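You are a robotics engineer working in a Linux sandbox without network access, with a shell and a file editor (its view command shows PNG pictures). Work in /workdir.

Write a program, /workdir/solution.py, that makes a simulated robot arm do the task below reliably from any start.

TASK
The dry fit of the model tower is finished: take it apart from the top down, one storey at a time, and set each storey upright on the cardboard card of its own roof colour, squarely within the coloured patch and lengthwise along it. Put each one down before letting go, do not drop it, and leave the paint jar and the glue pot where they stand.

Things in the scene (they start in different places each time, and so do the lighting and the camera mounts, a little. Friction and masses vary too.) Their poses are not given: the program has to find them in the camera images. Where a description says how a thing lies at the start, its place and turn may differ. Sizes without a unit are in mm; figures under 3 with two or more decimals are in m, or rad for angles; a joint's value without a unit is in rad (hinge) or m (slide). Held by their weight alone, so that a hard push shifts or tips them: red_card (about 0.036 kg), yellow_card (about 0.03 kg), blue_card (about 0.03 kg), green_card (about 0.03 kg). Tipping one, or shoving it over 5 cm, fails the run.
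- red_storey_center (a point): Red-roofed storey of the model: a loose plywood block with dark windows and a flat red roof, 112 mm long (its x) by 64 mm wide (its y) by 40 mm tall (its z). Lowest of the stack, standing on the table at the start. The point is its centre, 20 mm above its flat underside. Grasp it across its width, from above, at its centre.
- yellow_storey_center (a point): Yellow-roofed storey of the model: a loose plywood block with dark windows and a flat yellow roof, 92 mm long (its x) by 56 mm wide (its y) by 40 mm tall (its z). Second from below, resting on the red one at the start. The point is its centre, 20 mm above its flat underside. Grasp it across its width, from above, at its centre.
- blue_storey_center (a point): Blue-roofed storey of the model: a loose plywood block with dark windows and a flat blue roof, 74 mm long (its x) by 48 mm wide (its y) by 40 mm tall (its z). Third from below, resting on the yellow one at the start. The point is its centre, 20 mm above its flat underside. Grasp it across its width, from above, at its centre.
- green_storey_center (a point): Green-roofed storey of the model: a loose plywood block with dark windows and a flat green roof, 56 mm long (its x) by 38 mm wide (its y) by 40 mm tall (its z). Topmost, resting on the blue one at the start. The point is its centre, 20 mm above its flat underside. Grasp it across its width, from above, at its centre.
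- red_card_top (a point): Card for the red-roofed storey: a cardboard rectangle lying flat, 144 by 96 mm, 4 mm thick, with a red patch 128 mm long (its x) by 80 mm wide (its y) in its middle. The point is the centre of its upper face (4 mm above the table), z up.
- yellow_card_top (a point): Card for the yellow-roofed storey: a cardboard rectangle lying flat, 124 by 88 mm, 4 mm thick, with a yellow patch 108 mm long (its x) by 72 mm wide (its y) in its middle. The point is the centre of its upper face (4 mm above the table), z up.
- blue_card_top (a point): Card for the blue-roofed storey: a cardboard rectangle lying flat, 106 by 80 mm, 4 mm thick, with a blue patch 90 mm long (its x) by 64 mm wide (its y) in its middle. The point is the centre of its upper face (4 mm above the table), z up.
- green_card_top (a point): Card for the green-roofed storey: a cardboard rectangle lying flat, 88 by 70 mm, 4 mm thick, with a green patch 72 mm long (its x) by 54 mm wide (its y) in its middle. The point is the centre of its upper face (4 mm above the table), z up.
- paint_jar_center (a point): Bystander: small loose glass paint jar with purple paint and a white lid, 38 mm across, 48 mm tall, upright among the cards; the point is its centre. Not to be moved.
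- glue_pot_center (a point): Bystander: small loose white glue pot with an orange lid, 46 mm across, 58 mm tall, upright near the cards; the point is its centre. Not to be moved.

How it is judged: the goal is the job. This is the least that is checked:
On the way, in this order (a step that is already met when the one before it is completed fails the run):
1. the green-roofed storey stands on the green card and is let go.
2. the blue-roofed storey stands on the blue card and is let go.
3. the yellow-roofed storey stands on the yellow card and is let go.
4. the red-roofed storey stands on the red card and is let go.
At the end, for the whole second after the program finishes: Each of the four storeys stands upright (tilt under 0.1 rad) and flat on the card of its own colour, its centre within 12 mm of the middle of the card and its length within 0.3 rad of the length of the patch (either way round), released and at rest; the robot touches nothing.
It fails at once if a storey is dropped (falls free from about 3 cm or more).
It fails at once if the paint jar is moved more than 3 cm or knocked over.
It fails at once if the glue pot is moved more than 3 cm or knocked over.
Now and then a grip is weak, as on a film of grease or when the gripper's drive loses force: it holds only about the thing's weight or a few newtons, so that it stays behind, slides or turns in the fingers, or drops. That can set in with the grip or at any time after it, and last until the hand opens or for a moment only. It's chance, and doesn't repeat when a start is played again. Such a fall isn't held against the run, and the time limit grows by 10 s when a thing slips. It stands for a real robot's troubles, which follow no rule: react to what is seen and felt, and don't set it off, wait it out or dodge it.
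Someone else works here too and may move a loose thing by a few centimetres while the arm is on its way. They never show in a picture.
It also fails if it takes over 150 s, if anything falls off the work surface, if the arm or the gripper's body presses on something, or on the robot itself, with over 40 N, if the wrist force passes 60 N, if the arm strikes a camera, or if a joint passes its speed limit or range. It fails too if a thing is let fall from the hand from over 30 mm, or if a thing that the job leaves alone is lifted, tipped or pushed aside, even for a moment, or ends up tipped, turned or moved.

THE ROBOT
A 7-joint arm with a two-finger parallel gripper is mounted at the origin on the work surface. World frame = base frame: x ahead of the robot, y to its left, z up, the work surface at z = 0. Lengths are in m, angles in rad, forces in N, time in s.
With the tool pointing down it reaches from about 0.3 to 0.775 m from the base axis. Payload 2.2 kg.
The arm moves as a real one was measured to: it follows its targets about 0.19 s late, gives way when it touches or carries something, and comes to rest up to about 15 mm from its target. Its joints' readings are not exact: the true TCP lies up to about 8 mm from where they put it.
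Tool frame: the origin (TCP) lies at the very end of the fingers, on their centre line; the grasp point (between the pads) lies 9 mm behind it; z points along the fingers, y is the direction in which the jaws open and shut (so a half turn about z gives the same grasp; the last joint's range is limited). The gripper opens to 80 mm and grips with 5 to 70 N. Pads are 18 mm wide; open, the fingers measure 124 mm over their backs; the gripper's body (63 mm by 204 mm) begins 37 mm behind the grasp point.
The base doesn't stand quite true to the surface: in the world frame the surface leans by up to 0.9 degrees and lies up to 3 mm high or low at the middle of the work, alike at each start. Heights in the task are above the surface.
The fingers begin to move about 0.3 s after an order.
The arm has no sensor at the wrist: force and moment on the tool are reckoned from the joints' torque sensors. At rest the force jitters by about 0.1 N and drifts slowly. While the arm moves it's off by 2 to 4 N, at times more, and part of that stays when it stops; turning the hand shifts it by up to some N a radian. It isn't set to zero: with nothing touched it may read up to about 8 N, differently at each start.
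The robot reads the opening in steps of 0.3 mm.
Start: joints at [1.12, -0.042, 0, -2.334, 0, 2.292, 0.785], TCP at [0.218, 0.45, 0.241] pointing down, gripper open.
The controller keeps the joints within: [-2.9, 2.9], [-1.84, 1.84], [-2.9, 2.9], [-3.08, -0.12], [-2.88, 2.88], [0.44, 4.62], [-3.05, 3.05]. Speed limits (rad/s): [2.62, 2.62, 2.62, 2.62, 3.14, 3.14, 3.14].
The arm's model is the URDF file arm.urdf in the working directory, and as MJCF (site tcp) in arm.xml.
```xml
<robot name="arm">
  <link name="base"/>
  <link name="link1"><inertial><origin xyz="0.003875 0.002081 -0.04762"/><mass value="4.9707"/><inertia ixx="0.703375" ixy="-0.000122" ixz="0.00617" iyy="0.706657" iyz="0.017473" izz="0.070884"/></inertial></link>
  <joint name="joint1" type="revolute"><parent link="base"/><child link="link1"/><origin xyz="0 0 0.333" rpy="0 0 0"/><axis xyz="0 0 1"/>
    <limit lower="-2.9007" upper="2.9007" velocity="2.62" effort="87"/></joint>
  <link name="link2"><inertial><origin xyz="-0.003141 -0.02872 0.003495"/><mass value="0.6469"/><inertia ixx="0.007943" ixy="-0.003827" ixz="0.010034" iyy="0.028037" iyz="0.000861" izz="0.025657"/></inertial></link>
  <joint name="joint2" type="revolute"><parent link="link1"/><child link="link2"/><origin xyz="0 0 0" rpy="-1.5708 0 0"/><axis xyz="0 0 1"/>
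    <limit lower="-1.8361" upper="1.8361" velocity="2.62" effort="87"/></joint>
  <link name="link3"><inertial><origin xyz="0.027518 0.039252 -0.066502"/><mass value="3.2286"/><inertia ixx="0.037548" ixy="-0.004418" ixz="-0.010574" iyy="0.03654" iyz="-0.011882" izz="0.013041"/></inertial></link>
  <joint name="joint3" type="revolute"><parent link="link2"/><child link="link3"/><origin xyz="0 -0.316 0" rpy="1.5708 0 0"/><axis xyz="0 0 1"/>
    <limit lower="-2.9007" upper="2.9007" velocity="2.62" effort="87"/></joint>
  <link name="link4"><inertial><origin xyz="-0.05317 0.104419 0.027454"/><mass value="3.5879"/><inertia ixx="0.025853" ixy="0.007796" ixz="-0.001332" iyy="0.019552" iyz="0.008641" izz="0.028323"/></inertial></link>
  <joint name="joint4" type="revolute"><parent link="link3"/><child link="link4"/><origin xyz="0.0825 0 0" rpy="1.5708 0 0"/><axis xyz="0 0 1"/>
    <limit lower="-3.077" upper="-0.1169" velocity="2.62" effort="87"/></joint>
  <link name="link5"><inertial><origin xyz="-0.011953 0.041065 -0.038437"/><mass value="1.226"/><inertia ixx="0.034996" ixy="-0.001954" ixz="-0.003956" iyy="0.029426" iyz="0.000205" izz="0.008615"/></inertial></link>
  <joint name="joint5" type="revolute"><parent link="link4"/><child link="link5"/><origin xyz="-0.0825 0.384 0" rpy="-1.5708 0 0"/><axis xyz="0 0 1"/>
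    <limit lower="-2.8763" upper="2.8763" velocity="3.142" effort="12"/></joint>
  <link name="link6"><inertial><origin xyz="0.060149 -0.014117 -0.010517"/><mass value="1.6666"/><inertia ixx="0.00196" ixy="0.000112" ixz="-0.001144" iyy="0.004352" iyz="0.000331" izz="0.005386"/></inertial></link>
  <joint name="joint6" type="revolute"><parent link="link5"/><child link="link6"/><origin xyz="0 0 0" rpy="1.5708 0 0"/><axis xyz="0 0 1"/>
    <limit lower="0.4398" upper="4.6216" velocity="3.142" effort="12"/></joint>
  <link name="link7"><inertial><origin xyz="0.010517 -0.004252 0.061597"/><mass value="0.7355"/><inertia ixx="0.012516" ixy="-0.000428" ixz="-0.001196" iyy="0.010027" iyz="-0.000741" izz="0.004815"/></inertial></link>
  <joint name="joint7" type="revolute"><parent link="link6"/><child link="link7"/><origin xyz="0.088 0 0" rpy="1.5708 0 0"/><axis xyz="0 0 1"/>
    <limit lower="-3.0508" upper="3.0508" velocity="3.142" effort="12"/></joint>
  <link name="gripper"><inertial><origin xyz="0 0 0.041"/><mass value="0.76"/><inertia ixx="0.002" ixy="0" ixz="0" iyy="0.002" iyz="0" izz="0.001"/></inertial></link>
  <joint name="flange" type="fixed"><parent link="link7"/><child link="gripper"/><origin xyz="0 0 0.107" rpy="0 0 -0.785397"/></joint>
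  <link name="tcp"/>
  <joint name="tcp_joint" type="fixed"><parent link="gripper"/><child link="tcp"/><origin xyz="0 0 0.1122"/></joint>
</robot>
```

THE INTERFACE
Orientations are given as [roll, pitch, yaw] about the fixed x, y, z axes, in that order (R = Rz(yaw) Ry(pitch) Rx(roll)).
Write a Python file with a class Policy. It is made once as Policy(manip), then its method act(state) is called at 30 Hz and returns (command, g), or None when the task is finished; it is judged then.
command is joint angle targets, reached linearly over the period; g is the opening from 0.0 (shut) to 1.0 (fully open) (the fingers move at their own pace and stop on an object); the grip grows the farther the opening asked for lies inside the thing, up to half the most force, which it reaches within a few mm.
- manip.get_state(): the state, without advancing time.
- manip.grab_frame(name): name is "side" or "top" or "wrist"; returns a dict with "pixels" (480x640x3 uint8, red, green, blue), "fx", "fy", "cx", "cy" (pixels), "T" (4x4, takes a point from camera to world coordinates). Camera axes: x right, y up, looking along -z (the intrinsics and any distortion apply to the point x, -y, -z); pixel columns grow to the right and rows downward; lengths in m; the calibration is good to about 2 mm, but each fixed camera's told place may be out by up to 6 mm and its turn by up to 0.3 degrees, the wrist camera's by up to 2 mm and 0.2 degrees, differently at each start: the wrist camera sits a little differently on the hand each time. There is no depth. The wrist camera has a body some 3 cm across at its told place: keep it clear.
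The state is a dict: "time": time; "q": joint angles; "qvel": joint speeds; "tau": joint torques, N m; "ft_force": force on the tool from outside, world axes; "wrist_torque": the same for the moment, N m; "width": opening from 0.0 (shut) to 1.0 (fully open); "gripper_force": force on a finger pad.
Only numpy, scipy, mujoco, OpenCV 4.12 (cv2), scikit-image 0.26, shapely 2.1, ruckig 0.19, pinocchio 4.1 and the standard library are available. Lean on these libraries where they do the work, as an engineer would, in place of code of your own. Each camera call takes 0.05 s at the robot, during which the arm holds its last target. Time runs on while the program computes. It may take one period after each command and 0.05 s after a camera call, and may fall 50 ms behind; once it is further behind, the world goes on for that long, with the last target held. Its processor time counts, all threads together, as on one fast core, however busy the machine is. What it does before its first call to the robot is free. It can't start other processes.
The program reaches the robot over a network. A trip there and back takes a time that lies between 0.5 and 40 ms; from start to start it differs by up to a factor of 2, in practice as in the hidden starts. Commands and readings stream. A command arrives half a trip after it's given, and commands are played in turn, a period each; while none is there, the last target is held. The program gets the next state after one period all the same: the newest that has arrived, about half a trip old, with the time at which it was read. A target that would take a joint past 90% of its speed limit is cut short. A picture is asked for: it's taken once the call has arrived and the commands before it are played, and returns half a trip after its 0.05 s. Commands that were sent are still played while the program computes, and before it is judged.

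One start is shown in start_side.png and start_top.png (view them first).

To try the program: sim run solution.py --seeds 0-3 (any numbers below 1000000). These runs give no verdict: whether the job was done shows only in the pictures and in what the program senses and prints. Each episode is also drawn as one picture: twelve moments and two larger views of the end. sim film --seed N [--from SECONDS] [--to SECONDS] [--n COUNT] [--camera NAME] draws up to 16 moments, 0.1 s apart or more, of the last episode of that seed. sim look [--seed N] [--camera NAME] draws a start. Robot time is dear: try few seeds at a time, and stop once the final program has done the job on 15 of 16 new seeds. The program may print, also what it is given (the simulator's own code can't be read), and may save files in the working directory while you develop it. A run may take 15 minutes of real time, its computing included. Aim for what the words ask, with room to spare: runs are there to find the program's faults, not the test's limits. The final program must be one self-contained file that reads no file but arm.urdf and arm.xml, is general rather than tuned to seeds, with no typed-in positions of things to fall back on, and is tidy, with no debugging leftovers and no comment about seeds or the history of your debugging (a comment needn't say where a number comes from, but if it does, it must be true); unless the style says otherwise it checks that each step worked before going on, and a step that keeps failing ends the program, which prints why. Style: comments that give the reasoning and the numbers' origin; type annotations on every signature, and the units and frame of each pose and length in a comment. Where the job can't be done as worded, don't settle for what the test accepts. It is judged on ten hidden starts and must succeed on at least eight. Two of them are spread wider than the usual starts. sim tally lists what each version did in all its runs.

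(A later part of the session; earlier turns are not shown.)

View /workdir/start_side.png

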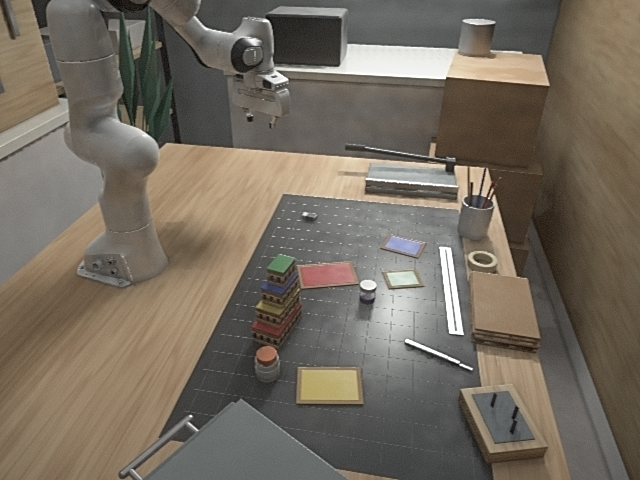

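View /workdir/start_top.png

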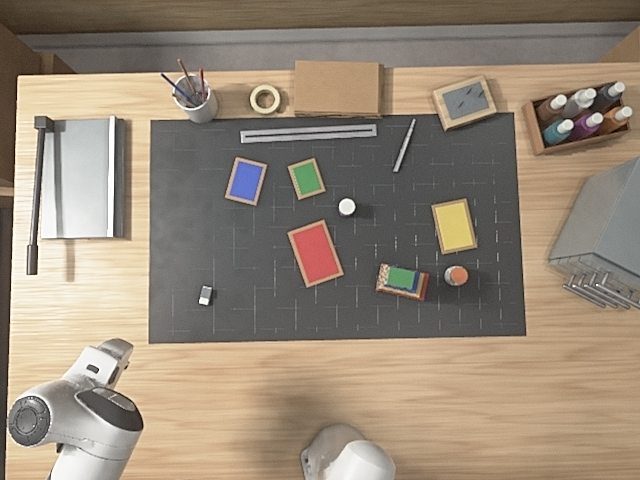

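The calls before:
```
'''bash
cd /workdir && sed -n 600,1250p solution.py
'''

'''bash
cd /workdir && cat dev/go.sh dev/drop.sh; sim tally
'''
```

```text
        rate += 4 * np.clip(1 - (shapely.distance(obstacle.outline, points) - radius) / 0.03, 0, 2)
    # Clutter stands around the work: go no farther out than 0.68 m, or sideways than 0.3 m,
    # unless an end of the way lies there.
    reach, side = np.linalg.norm(ways, axis=2), np.abs(ways[..., 1])
    ends = np.array([0, -1])
    rate += 500 * np.maximum(reach - max(0.68, reach[0, ends].max()), 0)
    rate += 500 * np.maximum(min(0.36, reach[0, ends].min()) - reach, 0)
    rate += 500 * np.maximum(side - max(0.3, side[0, ends].max()), 0)
    cost = (rate[:, 1:] * np.linalg.norm(np.diff(ways, axis=1), axis=2)).sum(1)
    return ways[cost.argmin()]


# ------------------------------------------------------------------------------------ policy

class Policy:
    """The job is written as a generator that yields once per control period."""

    def __init__(self, manip: Any) -> None:
        self.manip = manip
        self.arm = Arm()
        self.storeys = [Storey("green", 0.056, 0.038), Storey("blue", 0.074, 0.048),
                        Storey("yellow", 0.092, 0.056), Storey("red", 0.112, 0.064)]
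        self.bystanders = [Bystander("paint jar", Face.disc("white", 0.019), 0.019, 0.048),
                           Bystander("glue pot", Face.disc("orange", 0.022), 0.023, 0.058)]
        self.floor = 0.0  # z of the table (m, world) where it was last measured
        self.state: dict[str, Any] = {}
        self.hand = np.zeros(5)  # where the hand is asked to be
        self.opening = FULL_OPENING  # m asked for
        self.mount = np.eye(4)  # the wrist camera in the upright tool frame
        self.held: Storey | None = None
        self.grip = np.eye(4)  # the held storey in the upright tool frame
        self.lean = 0.0  # rad of pitch in the grip that is there when the storey stands level
        self.margin = LEAST_ROOM  # m wanted round the hand; it grows if the hand meets something
        self.touching = False  # in contact the servo must not push on toward its goal
        self.steps = self.job()

    def act(self, state: dict[str, Any]) -> tuple[Array, float] | None:
        """Joint targets (rad) and opening (0 to 1) for this period; None when finished."""
        self.state = state
        try:
            next(self.steps)
        except StopIteration:
            return None
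        except Failure as failure:
            self.report(f"stopped: {failure}")
            return None
        return self.arm.command(state, not self.touching), self.opening / FULL_OPENING

    def report(self, text: str) -> None:
        """Print a line with the time."""
        print(f"{self.state['time']:6.1f} s  {text}")

    # -- sensing

    def tool(self) -> Array:
        """World pose of the upright tool frame as the joints read now."""
        return self.arm.forward(self.state["q"])[0]

    def gap(self) -> float:
        """The jaws' opening (m) as it reads now."""
        return self.state["width"] * FULL_OPENING

    def look(self) -> tuple[View, Array]:
        """A wrist picture, and the world pose of the upright tool frame when it was taken."""
        view = View(self.manip.grab_frame("wrist"))
        return view, view.pose @ np.linalg.inv(self.mount)

    def hide_fingers(self, view: View, lowest: float = -0.002) -> None:
        """Mask the fingers in a wrist picture, from `lowest` (m above the TCP) upward."""
        tool = view.pose @ np.linalg.inv(self.mount)
        inner = self.gap() / 2 - 0.002
        tip = box_corners([-0.012, inner, lowest], [0.012, inner + 0.018, 0.03])
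        root = box_corners([-0.014, inner, 0.03], [0.014, inner + 0.03, BODY_RISE])
        for side in (1, -1):
            view.hide(transform(tool, np.vstack([tip, root]) * [1, side, 1]))

    def survey(self) -> None:
        """Find the cards, the tower and the bystanders in the top picture."""
        view = View(self.manip.grab_frame("top"))
        for storey in self.storeys:
            storey.card = self.find_anywhere(view, storey.patch, CARD_THICKNESS, "card")
        # The top roof, nearer the camera, looks almost as large as the patch of its colour.
        # If the side camera sees that colour at the tower's height there, it was the roof.
        top, height = self.storeys[0], len(self.storeys) * STOREY_HEIGHT
        spot = view.on_plane(view.project(transform(top.card, top.patch.rim)), height)
        side = View(self.manip.grab_frame("side"))
        if (side.tint(top.colour)[side.silhouette(spot) > 0] > FAINT_TINT).sum() > 40:
            masked = view.copy()
            masked.hide(transform(top.card, 1.15 * top.patch.rim))
            top.card = self.find_anywhere(masked, top.patch, CARD_THICKNESS, "card")
        view.hide(transform(top.card, 1.15 * top.patch.rim))
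        self.update(top, self.find_anywhere(view, top.roof, height, "roof"))
        for pot in list(self.bystanders):
            lid, score = view.search(pot.lid, pot.height, [0])
            pot.place = lid[:2, 3]
            if score < 0.4:
                self.report(f"the {pot.name} was not seen; the hand keeps above its height")
                self.bystanders = [other for other in self.bystanders if other is not pot]

    def find_anywhere(self, view: View, face: Face, height: float, name: str) -> Array:
        """World pose of a level rectangle at z = `height` (m) that has to be in the picture."""
        guess, score = view.search(face, height, ANY_YAW)
        if score < 0.3:
            raise Failure(f"the {face.colour} {name} is not to be seen")
        pose = view.refine(face, guess, HEIGHT_KNOWN)
        return guess if pose is None else pose

    def register(self, shift: Array) -> None:
        """Move what only the top camera has seen by the shift (x, y; m) that the wrist camera
        finds for the tower, unless that is more than the two can disagree by."""
        if np.linalg.norm(shift) < 0.018:
            for storey in self.storeys:
                storey.card[:2, 3] += shift
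            for pot in self.bystanders:
                pot.place = pot.place + shift

    def under(self, storey: Storey) -> list[Storey]:
        """The storeys on which this one rests, from the top down."""
        return self.storeys[self.storeys.index(storey) + 1:] if storey.in_tower else []

    def update(self, storey: Storey, pose: Array) -> None:
        """Note the world pose of a standing storey, and the heights that follow from it."""
        storey.pose = pose if storey.fallen else levelled(pose)
        if not storey.in_tower:
            return
        self.floor = pose[2, 3] - STOREY_HEIGHT * (len(self.under(storey)) + 1)
        above = storey.pose
        for lower in self.under(storey):
            if np.linalg.norm(lower.pose[:2, 3] - above[:2, 3]) > 0.02:  # it cannot be that far
                along = yaw_of(storey.pose) + np.pi / 2 * (storey.length < storey.width)
                lower.pose = make_pose(above[:3, 3], along)
            lower.pose[2, 3] = above[2, 3] - STOREY_HEIGHT
            above = lower.pose

    def fit_fallen(self, view: View, storey: Storey, guesses: list[tuple[Array, float]]
                   ) -> Array | None:
        """World pose of a storey that may lie tilted, from level guesses with their scores and
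        from the outlines of its colour."""
        def plausible(pose: Array | None) -> bool:  # roof up, and between table and tower top
            return (pose is not None and tilt_of(pose) < 0.7
                    and 0.02 < pose[2, 3] - self.floor < 0.18)

        outlines = [view.best_pose(storey.roof, pose[None])
                    for pose in filter(plausible, view.quadrilaterals(storey.roof))]
        fits = filter(plausible, (view.refine(storey.roof, guess, TILT_FREE)
                                  for guess, score in guesses + outlines if score > 0.15))
        # From afar a rectangle looks much the same at two tilts; the lesser is the likelier.
        return min(fits, key=lambda pose: view.misfit(storey.roof, pose) + tilt_of(pose),
                   default=None)

    def see_roof(self, storey: Storey, reach: float, depth: float) -> bool:
        """Measure a standing storey within `reach` sideways and `depth` in height (m) of where
        it was, and what stands under and around it."""
        view, _ = self.look()
        self.hide_fingers(view)
        masked = view.copy()
        masked.discount(storey.patch, storey.card)
        steps = span(reach, 0.003)
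        poses = pose_grid(levelled(storey.pose), steps, steps, span(depth, 0.007),
                          span(min(0.56, 12 * reach), 0.07))
        if storey.fallen:
            pose = self.fit_fallen(masked, storey, [masked.best_pose(storey.roof, poses)])
        else:
            pose = masked.locate(storey.roof, poses, HEIGHT_FREE)
        if pose is None:
            return False
        self.update(storey, pose)
        self.see_ledges(view, storey)
        self.see_bystanders(view)
        return True

    def see_ledges(self, view: View, storey: Storey) -> None:
        """Place the storeys under this one by how much of their roofs shows. They are set back
        from each other, which matters for the room beside the tower."""
        view = view.copy()
        above = storey
        for lower in self.under(storey):
            view.hide(above.corners(above.pose, 0.001))
            votes = np.nan_to_num(np.sign(view.tint(lower.colour) - CLEAR_TINT))
            middle = make_pose([*above.pose[:2, 3], lower.pose[2, 3]], yaw_of(lower.pose))
            overlap = (lower.length - max(above.length, above.width)) / 2
            lower.pose = max(
                (middle @ make_pose([shift, 0, 0]) for shift in np.linspace(-overlap, overlap, 9)),
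                key=lambda pose: votes[view.silhouette(transform(pose, lower.roof.rim)) > 0].sum())
            above = lower

    def see_bystanders(self, view: View) -> None:
        """Notice a bystander that has been moved, if its lid shows clearly in a wrist picture.
        Seen aslant it is placed only to about a centimetre, so less than that is ignored."""
        for pot in self.bystanders:
            guess = make_pose([*pot.place, self.floor + pot.height])
            steps = span(0.04, 0.002)
            lid, score = view.best_pose(pot.lid, pose_grid(guess, steps, steps))
            if score > 0.7 and np.linalg.norm(lid[:2, 3] - pot.place) > 0.012:
                pot.place = lid[:2, 3]

    def see_card(self, view: View, storey: Storey, standing: Array, reach: float,
                 slack: Sequence[float]) -> bool:
        """Measure a card within `reach` (m) of where it was, past its storey at pose `standing`."""
        view = view.copy()
        view.hide(storey.corners(standing, 0.0015))
        self.hide_fingers(view)
        steps = span(reach, 0.003)
        turns = span(min(0.56, 12 * reach), 0.07)
        card = view.locate(storey.patch, pose_grid(storey.card, steps, steps, yaw=turns), slack)
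        if card is not None:
            storey.card = levelled(card)
        return card is not None

    def see_grip(self, view: View, tool: Array, storey: Storey,
                 slack: Sequence[float] = IN_JAWS) -> bool:
        """Measure how the storey lies in the jaws, where it may have slid or turned."""
        view = view.copy()
        self.hide_fingers(view, self.grip[2, 3])
        view.discount(storey.patch, storey.card)
        middle = tool @ make_pose([0, self.grip[1, 3], 0.014])
        anywhere = pose_grid(middle, x=span(0.02, 0.002), z=span(0.02, 0.002),
                             pitch=span(0.7, 0.05))
        for guesses in ((tool @ self.grip)[None], anywhere):
            pose = view.locate(storey.roof, guesses, slack)
            # The jaws centre what they hold, so a fit far to one side is a false one.
            if pose is not None and abs((np.linalg.inv(tool) @ pose)[1, 3]) < 0.004:
                self.grip = np.linalg.inv(tool) @ pose
                return True
        return False

    def see_load_and_card(self, storey: Storey, reach: float, slack: Sequence[float]) -> bool:
        """Measure the held storey and its card in one picture; True if the card was found."""
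        view, tool = self.look()
        # Each is needed to mask the other, so the card is measured before and after.
        self.see_card(view, storey, tool @ self.grip, reach, slack)
        self.see_grip(view, tool, storey)
        found = self.see_card(view, storey, tool @ self.grip, reach, slack)
        self.hide_fingers(view)
        view.hide(storey.corners(tool @ self.grip))
        self.see_bystanders(view)
        return found

    def obstacles(self, storey: Storey) -> list[Prism]:
        """Everything standing on the table but this storey."""
        blocks = [Prism.around(other.corners(other.pose))
                  for other in self.storeys if other is not storey]
        return blocks + [Prism(shapely.Point(pot.place).buffer(pot.radius, 4), self.floor,
                               self.floor + pot.height) for pot in self.bystanders]

    def clearance(self, hand: Array, storey: Storey) -> float:
        """Least room (m) between other things and the hand, with jaws open around this storey."""
        x, y = np.array(BODY_SIZE) / 2
        backs = self.wide(storey) / 2 + FINGER_THICKNESS
        eye = self.mount[:3, 3]
        parts = [box_corners([-x, -y, BODY_RISE], [x, y, 0.15]),
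                 box_corners([-0.01, -backs, 0], [0.01, backs, BODY_RISE]),
                 box_corners(eye - CAMERA_RADIUS, eye + CAMERA_RADIUS)]
        pose = hand_pose(hand)
        return min(Prism.around(transform(pose, part)).gap(obstacle)
                   for part in parts for obstacle in self.obstacles(storey))

    @staticmethod
    def wide(storey: Storey) -> float:
        """The opening (m) with which to go around a storey."""
        return storey.width + JAW_PLAY

    # -- moving

    def tick(self) -> Steps:
        """Let one period pass, and notice if the load has gone."""
        yield
        if self.held and self.gap() < self.held.width - 0.005:
            storey, self.held = self.held, None
            storey.in_tower, storey.lost, storey.fallen = False, True, True
            place = (self.tool() @ self.grip)[:2, 3]
            storey.pose = make_pose([*place, self.floor + STOREY_HEIGHT], self.hand[3])
            raise Setback("it slipped out of the jaws")

    def wait(self, duration: float) -> Steps:
        """Hold still for `duration` (s)."""
        for _ in range(round(duration / PERIOD)):
            yield from self.tick()

    def aim(self, hand: Array) -> None:
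        """Ask for the hand to be here."""
        self.hand = np.array(hand)
        self.arm.aim(hand_pose(hand))

    def halt(self) -> None:
        """Ask for the hand to stay where it has got to, bearing lightly on what it has met."""
        self.aim(raised(np.r_[self.tool()[:3, 3], self.hand[3:]], -0.001))

    def follow(self, hands: Array, speed: float, acceleration: float = 0.9,
< truncated lines 290-383 >
...= LEAST_ROOM
        for attempt in range(ATTEMPTS + 1):
            try:
                yield from self.approach(storey)
                if (yield from self.check_seat(storey)):
                    offset, turn = storey.seating_error()
                    self.report(f"{storey.colour} is seated, off by {offset * 1000:.1f} mm"
                                f" and {turn:.3f} rad")
                    return
                if attempt < ATTEMPTS:
                    yield from self.pick(storey)
                    yield from self.carry(storey)
                    yield from self.place(storey)
            except Setback as setback:
                self.report(f"{storey.colour}: {setback}")
                self.touching = False
                yield from self.settle(0.005)
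        raise Failure(f"the {storey.colour} storey is not on its card after {ATTEMPTS} attempts")

    def over(self, pose: Array, yaw: float, height: float) -> Array:
        """The hand `height` (m) over a roof at `pose`, lined up with it as near `yaw` as can be."""
        return np.r_[pose[:3, 3] + [0, 0, height], yaw + half_turn_wrap(yaw_of(pose) - yaw), 0.0]

    def room(self, storey: Storey, pose: Array, yaw: float, depth: float) -> float:
        """Room (m) round a hand near `yaw` (rad) that grasps the storey at a world pose with
        the TCP `depth` (m) below the roof."""
        return self.clearance(self.over(pose, yaw, -depth), storey)

    def choose_yaw(self, storey: Storey, pose: Array, wanted: float, depth: float) -> float:
        """The way round (yaw, rad) to hold a storey at `pose`: with room for the camera, and
        otherwise with the least turning from `wanted`."""
        return min(usable_yaws(pose), key=lambda yaw: abs(yaw - wanted)
                   + 400 * max(0.02 - self.room(storey, pose, yaw, depth), 0))

    def choose_grasp(self, storey: Storey) -> float:
        """Set which way the jaws span the storey, and return the grasp's depth (m).

        Across the width and at the centre is best. But the gripper's body is 204 mm long, and
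        would land on the tower if the card lies close beside it. Then the grasp is made higher
        up or, if the storey is short enough for the jaws, over its length."""
        def least_room(grasp: tuple[bool, float]) -> float:
            storey.set_crosswise(grasp[0])
            room = min(max(self.room(storey, pose, yaw, grasp[1]) for yaw in usable_yaws(pose))
                       for pose in (storey.pose, storey.seat()))
            return min(room, self.margin + 0.001)  # among those with enough, the first wins

        if storey.in_tower:  # the card's own height has not been measured yet
            storey.card[2, 3] = self.floor + CARD_THICKNESS
        grasps = [(False, GRASP_DEPTH), (False, SHALLOW_DEPTH)]
        if max(storey.length, storey.width) + JAW_PLAY <= FULL_OPENING:
            grasps.insert(1, (True, GRASP_DEPTH))
        crosswise, depth = max(grasps, key=least_room)
        storey.set_crosswise(crosswise)
        if (crosswise, depth) != grasps[0]:
            how = "over its length" if crosswise else "near its roof"
            self.report(f"{storey.colour}: room is tight, so it is grasped {how}")
        return depth

    def approach(self, storey: Storey) -> Steps:
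        """Bring the open hand just over a storey, lined up with it, and measure it from there."""
        self.opening = self.wide(storey)
        if storey.lost:
            yield from self.seek(storey)
        elif np.linalg.norm(self.hand[:2] - storey.pose[:2, 3]) > 0.02:
            wanted = (self.hand[3] + half_turn_wrap(yaw_of(storey.card))) / 2
            yaw = self.choose_yaw(storey, storey.pose, wanted, GRASP_DEPTH)
            yield from self.travel(self.over(storey.pose, yaw, FAR_LOOK), storey)
            expected = storey.pose
            if not self.see_roof(storey, 0.045, 0.007):
                yield from self.seek(storey)
            elif storey is self.storeys[0] and storey.in_tower:
                self.register(storey.pose[:2, 3] - expected[:2, 3])
        for _ in range(3):
            near = self.over(storey.pose, self.hand[3], NEAR_LOOK)
            while self.clearance(near, storey) < 0 and near[2] < storey.pose[2, 3] + FAR_LOOK:
                near = raised(near, 0.01)
            yield from self.move(near)
            if not (self.see_roof(storey, 0.009, 0) or self.see_roof(storey, 0.045, 0.007)):
                yield from self.seek(storey)
            elif np.linalg.norm(self.hand[:2] - storey.pose[:2, 3]) < 0.008:
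                return
        raise Setback("its roof could not be measured")

    def check_seat(self, storey: Storey) -> Steps:
        """Returns whether the storey just measured is seen to stand squarely on its card."""
        if storey.in_tower or storey.seating_error()[0] > 0.04:
            return False
        if self.see_card(self.look()[0], storey, storey.pose, 0.045, HEIGHT_KNOWN):
            return storey.seated()
        # From straight above the storey hides most of the patch; from the side one edge shows.
        aside = 0.025 * hand_pose(self.hand)[:3, 1]
        yield from self.travel(self.hand + np.r_[aside, 0, 0], storey)
        return (self.see_card(self.look()[0], storey, storey.pose, 0.045, HEIGHT_KNOWN)
                and storey.seated())

    def spot_roof(self, storey: Storey) -> bool:
        """Find a storey that stands roughly upright anywhere in the wrist camera's view."""
        view, _ = self.look()
        self.hide_fingers(view)
        view.discount(storey.patch, storey.card)
        # It may have come down on other storeys as well as on the table.
        levels = 1 + np.arange(len(self.storeys) - self.storeys.index(storey))
        pose = self.fit_fallen(view, storey, [
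            view.search(storey.roof, height, ANY_YAW)
            for height in self.floor + levels * STOREY_HEIGHT])
        if pose is not None:
            self.update(storey, pose)
        return pose is not None

    def seek(self, storey: Storey) -> Steps:
        """Look from high up, and from several sides, for a storey that is not where expected."""
        self.report(f"{storey.colour}: looking for it")
        middle = np.r_[storey.pose[:2, 3], self.floor + SEEK_HEIGHT, self.hand[3], 0]
        inward = -middle[:2] / np.linalg.norm(middle[:2])
        aside = np.array([-inward[1], inward[0]])
        yield from self.follow(np.r_[self.hand[:2], middle[2:]], 0.3)
        for shift in (0 * inward, 0.08 * inward, 0.08 * aside, -0.08 * aside):
            yield from self.move(middle + np.r_[shift, 0, 0, 0], 0.3, 0.005)
            if self.spot_roof(storey):
                # If it merely failed to show, as under glare, try the other way round.
                other_way = self.hand[3] + np.copysign(np.pi, last_joint(self.hand, self.hand[3]))
                wanted, storey.lost = self.hand[3] if storey.lost else other_way, False
                yaw = self.choose_yaw(storey, storey.pose, wanted, GRASP_DEPTH)
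                yield from self.travel(self.over(storey.pose, yaw, FAR_LOOK), storey)
                self.see_roof(storey, 0.015, 0.007)
                return
        raise Failure(f"the {storey.colour} storey is not to be seen with its roof up")

    def pick(self, storey: Storey) -> Steps:
        """Grasp the storey under the hand and lift it a little, checking that it comes along."""
        depth = self.choose_grasp(storey)
        yaw = self.choose_yaw(storey, storey.pose, self.hand[3], depth)
        if abs(yaw - self.hand[3]) > 0.3:
            yield from self.travel(self.over(storey.pose, yaw, NEAR_LOOK), storey)
            yield from self.approach(storey)
        grasp = self.over(storey.pose, yaw, -depth)
        # The fingers are modelled as boxes; their tips are about a centimetre thinner.
        if self.clearance(grasp, storey) < -0.012:
            raise Failure(f"there is no room for the hand round the {storey.colour} storey")
        yield from self.move(raised(grasp, depth + 0.012), 0.1, 0.002)
        if not (yield from self.descend(grasp, 0.07)):
            yield from self.move(raised(grasp, depth + NEAR_LOOK))
            raise Setback("the fingers met something on the way down")
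        self.touching = True
        self.opening = storey.width - SQUEEZE
        yield from self.jaws_at_rest()
        if abs(self.gap() - storey.width) > 0.004:
            gap = self.gap()
            yield from self.release(storey)
            raise Setback(f"the jaws closed to {gap * 1000:.0f} mm")
        self.held, storey.fallen = storey, False
        self.grip = make_pose([0, 0, storey.pose[2, 3] - self.tool()[2, 3]])
        seen_before = self.see_grip(*self.look(), storey, FRESH_GRIP)
        # The surface's lean and the errors of the joint readings come to no more than this.
        self.lean = float(np.clip(pitch_of(self.grip), -0.04, 0.04))
        before, rest = self.grip, self.tool() @ self.grip
        self.touching = False
        yield from self.move(raised(self.hand, TEST_LIFT), 0.06)
        seen = self.see_grip(*self.look(), storey)
        change = np.linalg.inv(before) @ self.grip
        slid = ((seen_before and not seen) or abs(change[2, 3]) > 0.003
                or abs(pitch_of(change)) > 0.08)
        if slid or self.state["gripper_force"] < WEAK_GRIP:
            yield from self.touch_down(storey, rest)
            yield from self.release(storey)
            raise Setback("it slid in the jaws on lifting" if slid else "the grip is weak")

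    def hand_for(self, pose: Array, yaw: float) -> Array:
        """The hand, near `yaw` (rad), that stands the held storey level at a world pose."""
        level = self.over(pose, yaw, 0)
        tool = make_pose(level[:3], level[3], self.lean) @ np.linalg.inv(self.grip)
        return np.r_[tool[:3, 3], yaw + half_turn_wrap(yaw_of(tool) - yaw), pitch_of(tool)]

    def carry(self, storey: Storey) -> Steps:
        """Take the held storey to its card and measure the card past it."""
        yaw = self.choose_yaw(storey, storey.seat(), self.hand[3], self.grip[2, 3])
        # The load hides what is under it; held back a little, it shows the card's outer end.
        for back in (0.02, 0.06, -0.02, 0.1):
            end = raised(self.hand_for(storey.seat(), yaw), CARRY_HEIGHT - CARD_THICKNESS)
            end[:2] -= back * np.array([np.cos(yaw), np.sin(yaw)])
            yield from self.travel(end, storey)
            storey.in_tower = False
            if self.see_load_and_card(storey, 0.048, HEIGHT_FREE):
                self.floor = storey.card[2, 3] - CARD_THICKNESS
                return
        raise Failure(f"the {storey.colour} card is not to be seen from above it")

    def roomiest_seat(self, storey: Storey) -> Array:
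        """World pose for the storey on its card: the middle, unless the hand has no room there.
        If it has to go far off the middle, it is set right afterwards with another grasp."""
        def cost(pose: Array) -> float:
            room = self.clearance(self.hand_for(pose, self.hand[3]), storey)
            return 4 * max(self.margin - room, 0) + np.linalg.norm(pose[:3, 3] - seat[:3, 3])

        seat = storey.seat()
        if cost(seat) == 0:
            return seat
        return min(pose_grid(seat, span(0.003, 0.003), span(0.028, 0.002)), key=cost)

    def place(self, storey: Storey) -> Steps:
        """Lower the held storey to its card, check the aim from close by, set it down, let go."""
        for _ in range(4):
            hover = raised(self.hand_for(self.roomiest_seat(storey), self.hand[3]), HOVER)
            # The longest storey would hide nearly all of its patch, so it is still held back.
            hover[:2] -= max(storey.length / 2 - 0.048, 0) * hand_pose(hover)[:2, 0]
            yield from self.follow(np.r_[hover[:2], self.hand[2], hover[3:]], 0.2)
            # At the faster pace the hand strays some 4 mm from the vertical.
            speed = 0.12 if self.clearance(hover, storey) > 0.012 else 0.05
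            free = yield from self.descend(hover, speed)
            if free and not self.see_load_and_card(storey, 0.006, HEIGHT_KNOWN):
                self.report(f"{storey.colour}: the card is not where it was")
            elif free and (yield from self.touch_down(storey, self.roomiest_seat(storey))):
                yield from self.release(storey)
                return
            else:
                self.report(f"{storey.colour}: something is in the way over the card")
                self.margin += 0.005
            self.touching = False
            yield from self.carry(storey)
        raise Failure(f"the {storey.colour} storey cannot be brought down to its card")

    def touch_down(self, storey: Storey, pose: Array) -> Steps:
        """Lower the held storey to world pose `pose` until it bears on what is under it.
        Returns False if the hand was stopped with the storey still in the air."""
        down = self.hand_for(pose, self.hand[3])
        if self.hand[2] > down[2] + 0.003:  # or else it has slid down and is as good as there
            yield from self.move(np.r_[down[:2], self.hand[2], down[3:]], 0.05, 0.0015)
        felt = self.pushed_up(CONTACT_FORCE)

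        def landed() -> bool:
            # A weak grip lets the storey ride up in the jaws unfelt, so the depth ends it too.
            return felt() or self.tool()[2, 3] < down[2] - 0.005

        self.touching = True
        yield from self.follow(np.r_[self.hand[:2], down[2] - 0.015, self.hand[3:]], 0.018, 0.3,
                               landed)
        self.halt()
        if self.hand[2] > down[2] + 0.005:  # early: has the storey slid down in the jaws?
            self.see_grip(*self.look(), storey)
        now = self.tool() @ self.grip
        storey.pose = make_pose([*now[:2, 3], pose[2, 3]], yaw_of(now))
        left = storey.corners(now)[:, 2].min() - (pose[2, 3] - STOREY_HEIGHT)
        # With nothing near the hand, what was felt is the storey, if it is anywhere near down.
        return bool(left < (0.005 if self.clearance(self.hand, storey) < 0.008 else 0.012))

    def jaws_at_rest(self) -> Steps:
        """Wait until the fingers have answered the last order and stopped."""
        yield from self.wait(0.4)  # they start about 0.3 s late
        for _ in range(12):
            before = self.gap()
            yield from self.wait(0.1)
            if abs(self.gap() - before) < 0.0005:
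                return

    def release(self, storey: Storey) -> Steps:
        """Open the jaws and draw them straight up, clear of the storey."""
        self.held = None
        self.opening = self.wide(storey)
        yield from self.jaws_at_rest()
        if self.gap() < self.opening - 0.004:
            raise Failure("the jaws do not open")
        self.touching = False
        yield from self.follow(np.r_[self.hand[:2], storey.pose[2, 3] + NEAR_LOOK, self.hand[3:]],
                               0.15)
```

```text
#!/bin/bash
cd /workdir; cat solution.py dev/wrap_tail.py > dev/recorded.py; sim run dev/recorded.py --seeds $1
#!/bin/bash
cd /workdir; (cat solution.py dev/wrap_tail.py; echo "DROPS=$2"; cat dev/drop_tail.py) > dev/dropping.py; sim run dev/dropping.py --seeds $1
version 1, dev/explore.py: 1 runs, on seeds 0; peak wrist force 2 N, highest fall 0 mm, largest shift of a thing to be left alone 0 mm
version 2, dev/recorded.py: 2 runs, on seeds 0-1; peak wrist force 9 N, highest fall 6 mm, largest shift of a thing to be left alone 0 mm
version 3, dev/recorded.py: 2 runs, on seeds 1,206; peak wrist force 7 N, highest fall 0 mm, largest shift of a thing to be left alone 0 mm
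version 4, dev/recorded.py: 6 runs, on seeds 2-7; peak wrist force 14 N, highest fall 0 mm, largest shift of a thing to be left alone 0 mm
version 5, dev/dropping.py: 1 runs, on seeds 0; peak wrist force 7 N, highest fall 87 mm, largest shift of a thing to be left alone 0 mm
version 6, dev/dropping.py: 1 runs, on seeds 0; peak wrist force 6 N, highest fall 87 mm, largest shift of a thing to be left alone 0 mm
version 7, dev/dropping.py: 1 runs, on seeds 2; peak wrist force 2 N, highest fall 103 mm, largest shift of a thing to be left alone 0 mm
version 8, dev/recorded.py: 4 runs, on seeds 137,145,236,255; peak wrist force 6 N, highest fall 0 mm, largest shift of a thing to be left alone 0 mm
The program as it stands hasn't run.
```

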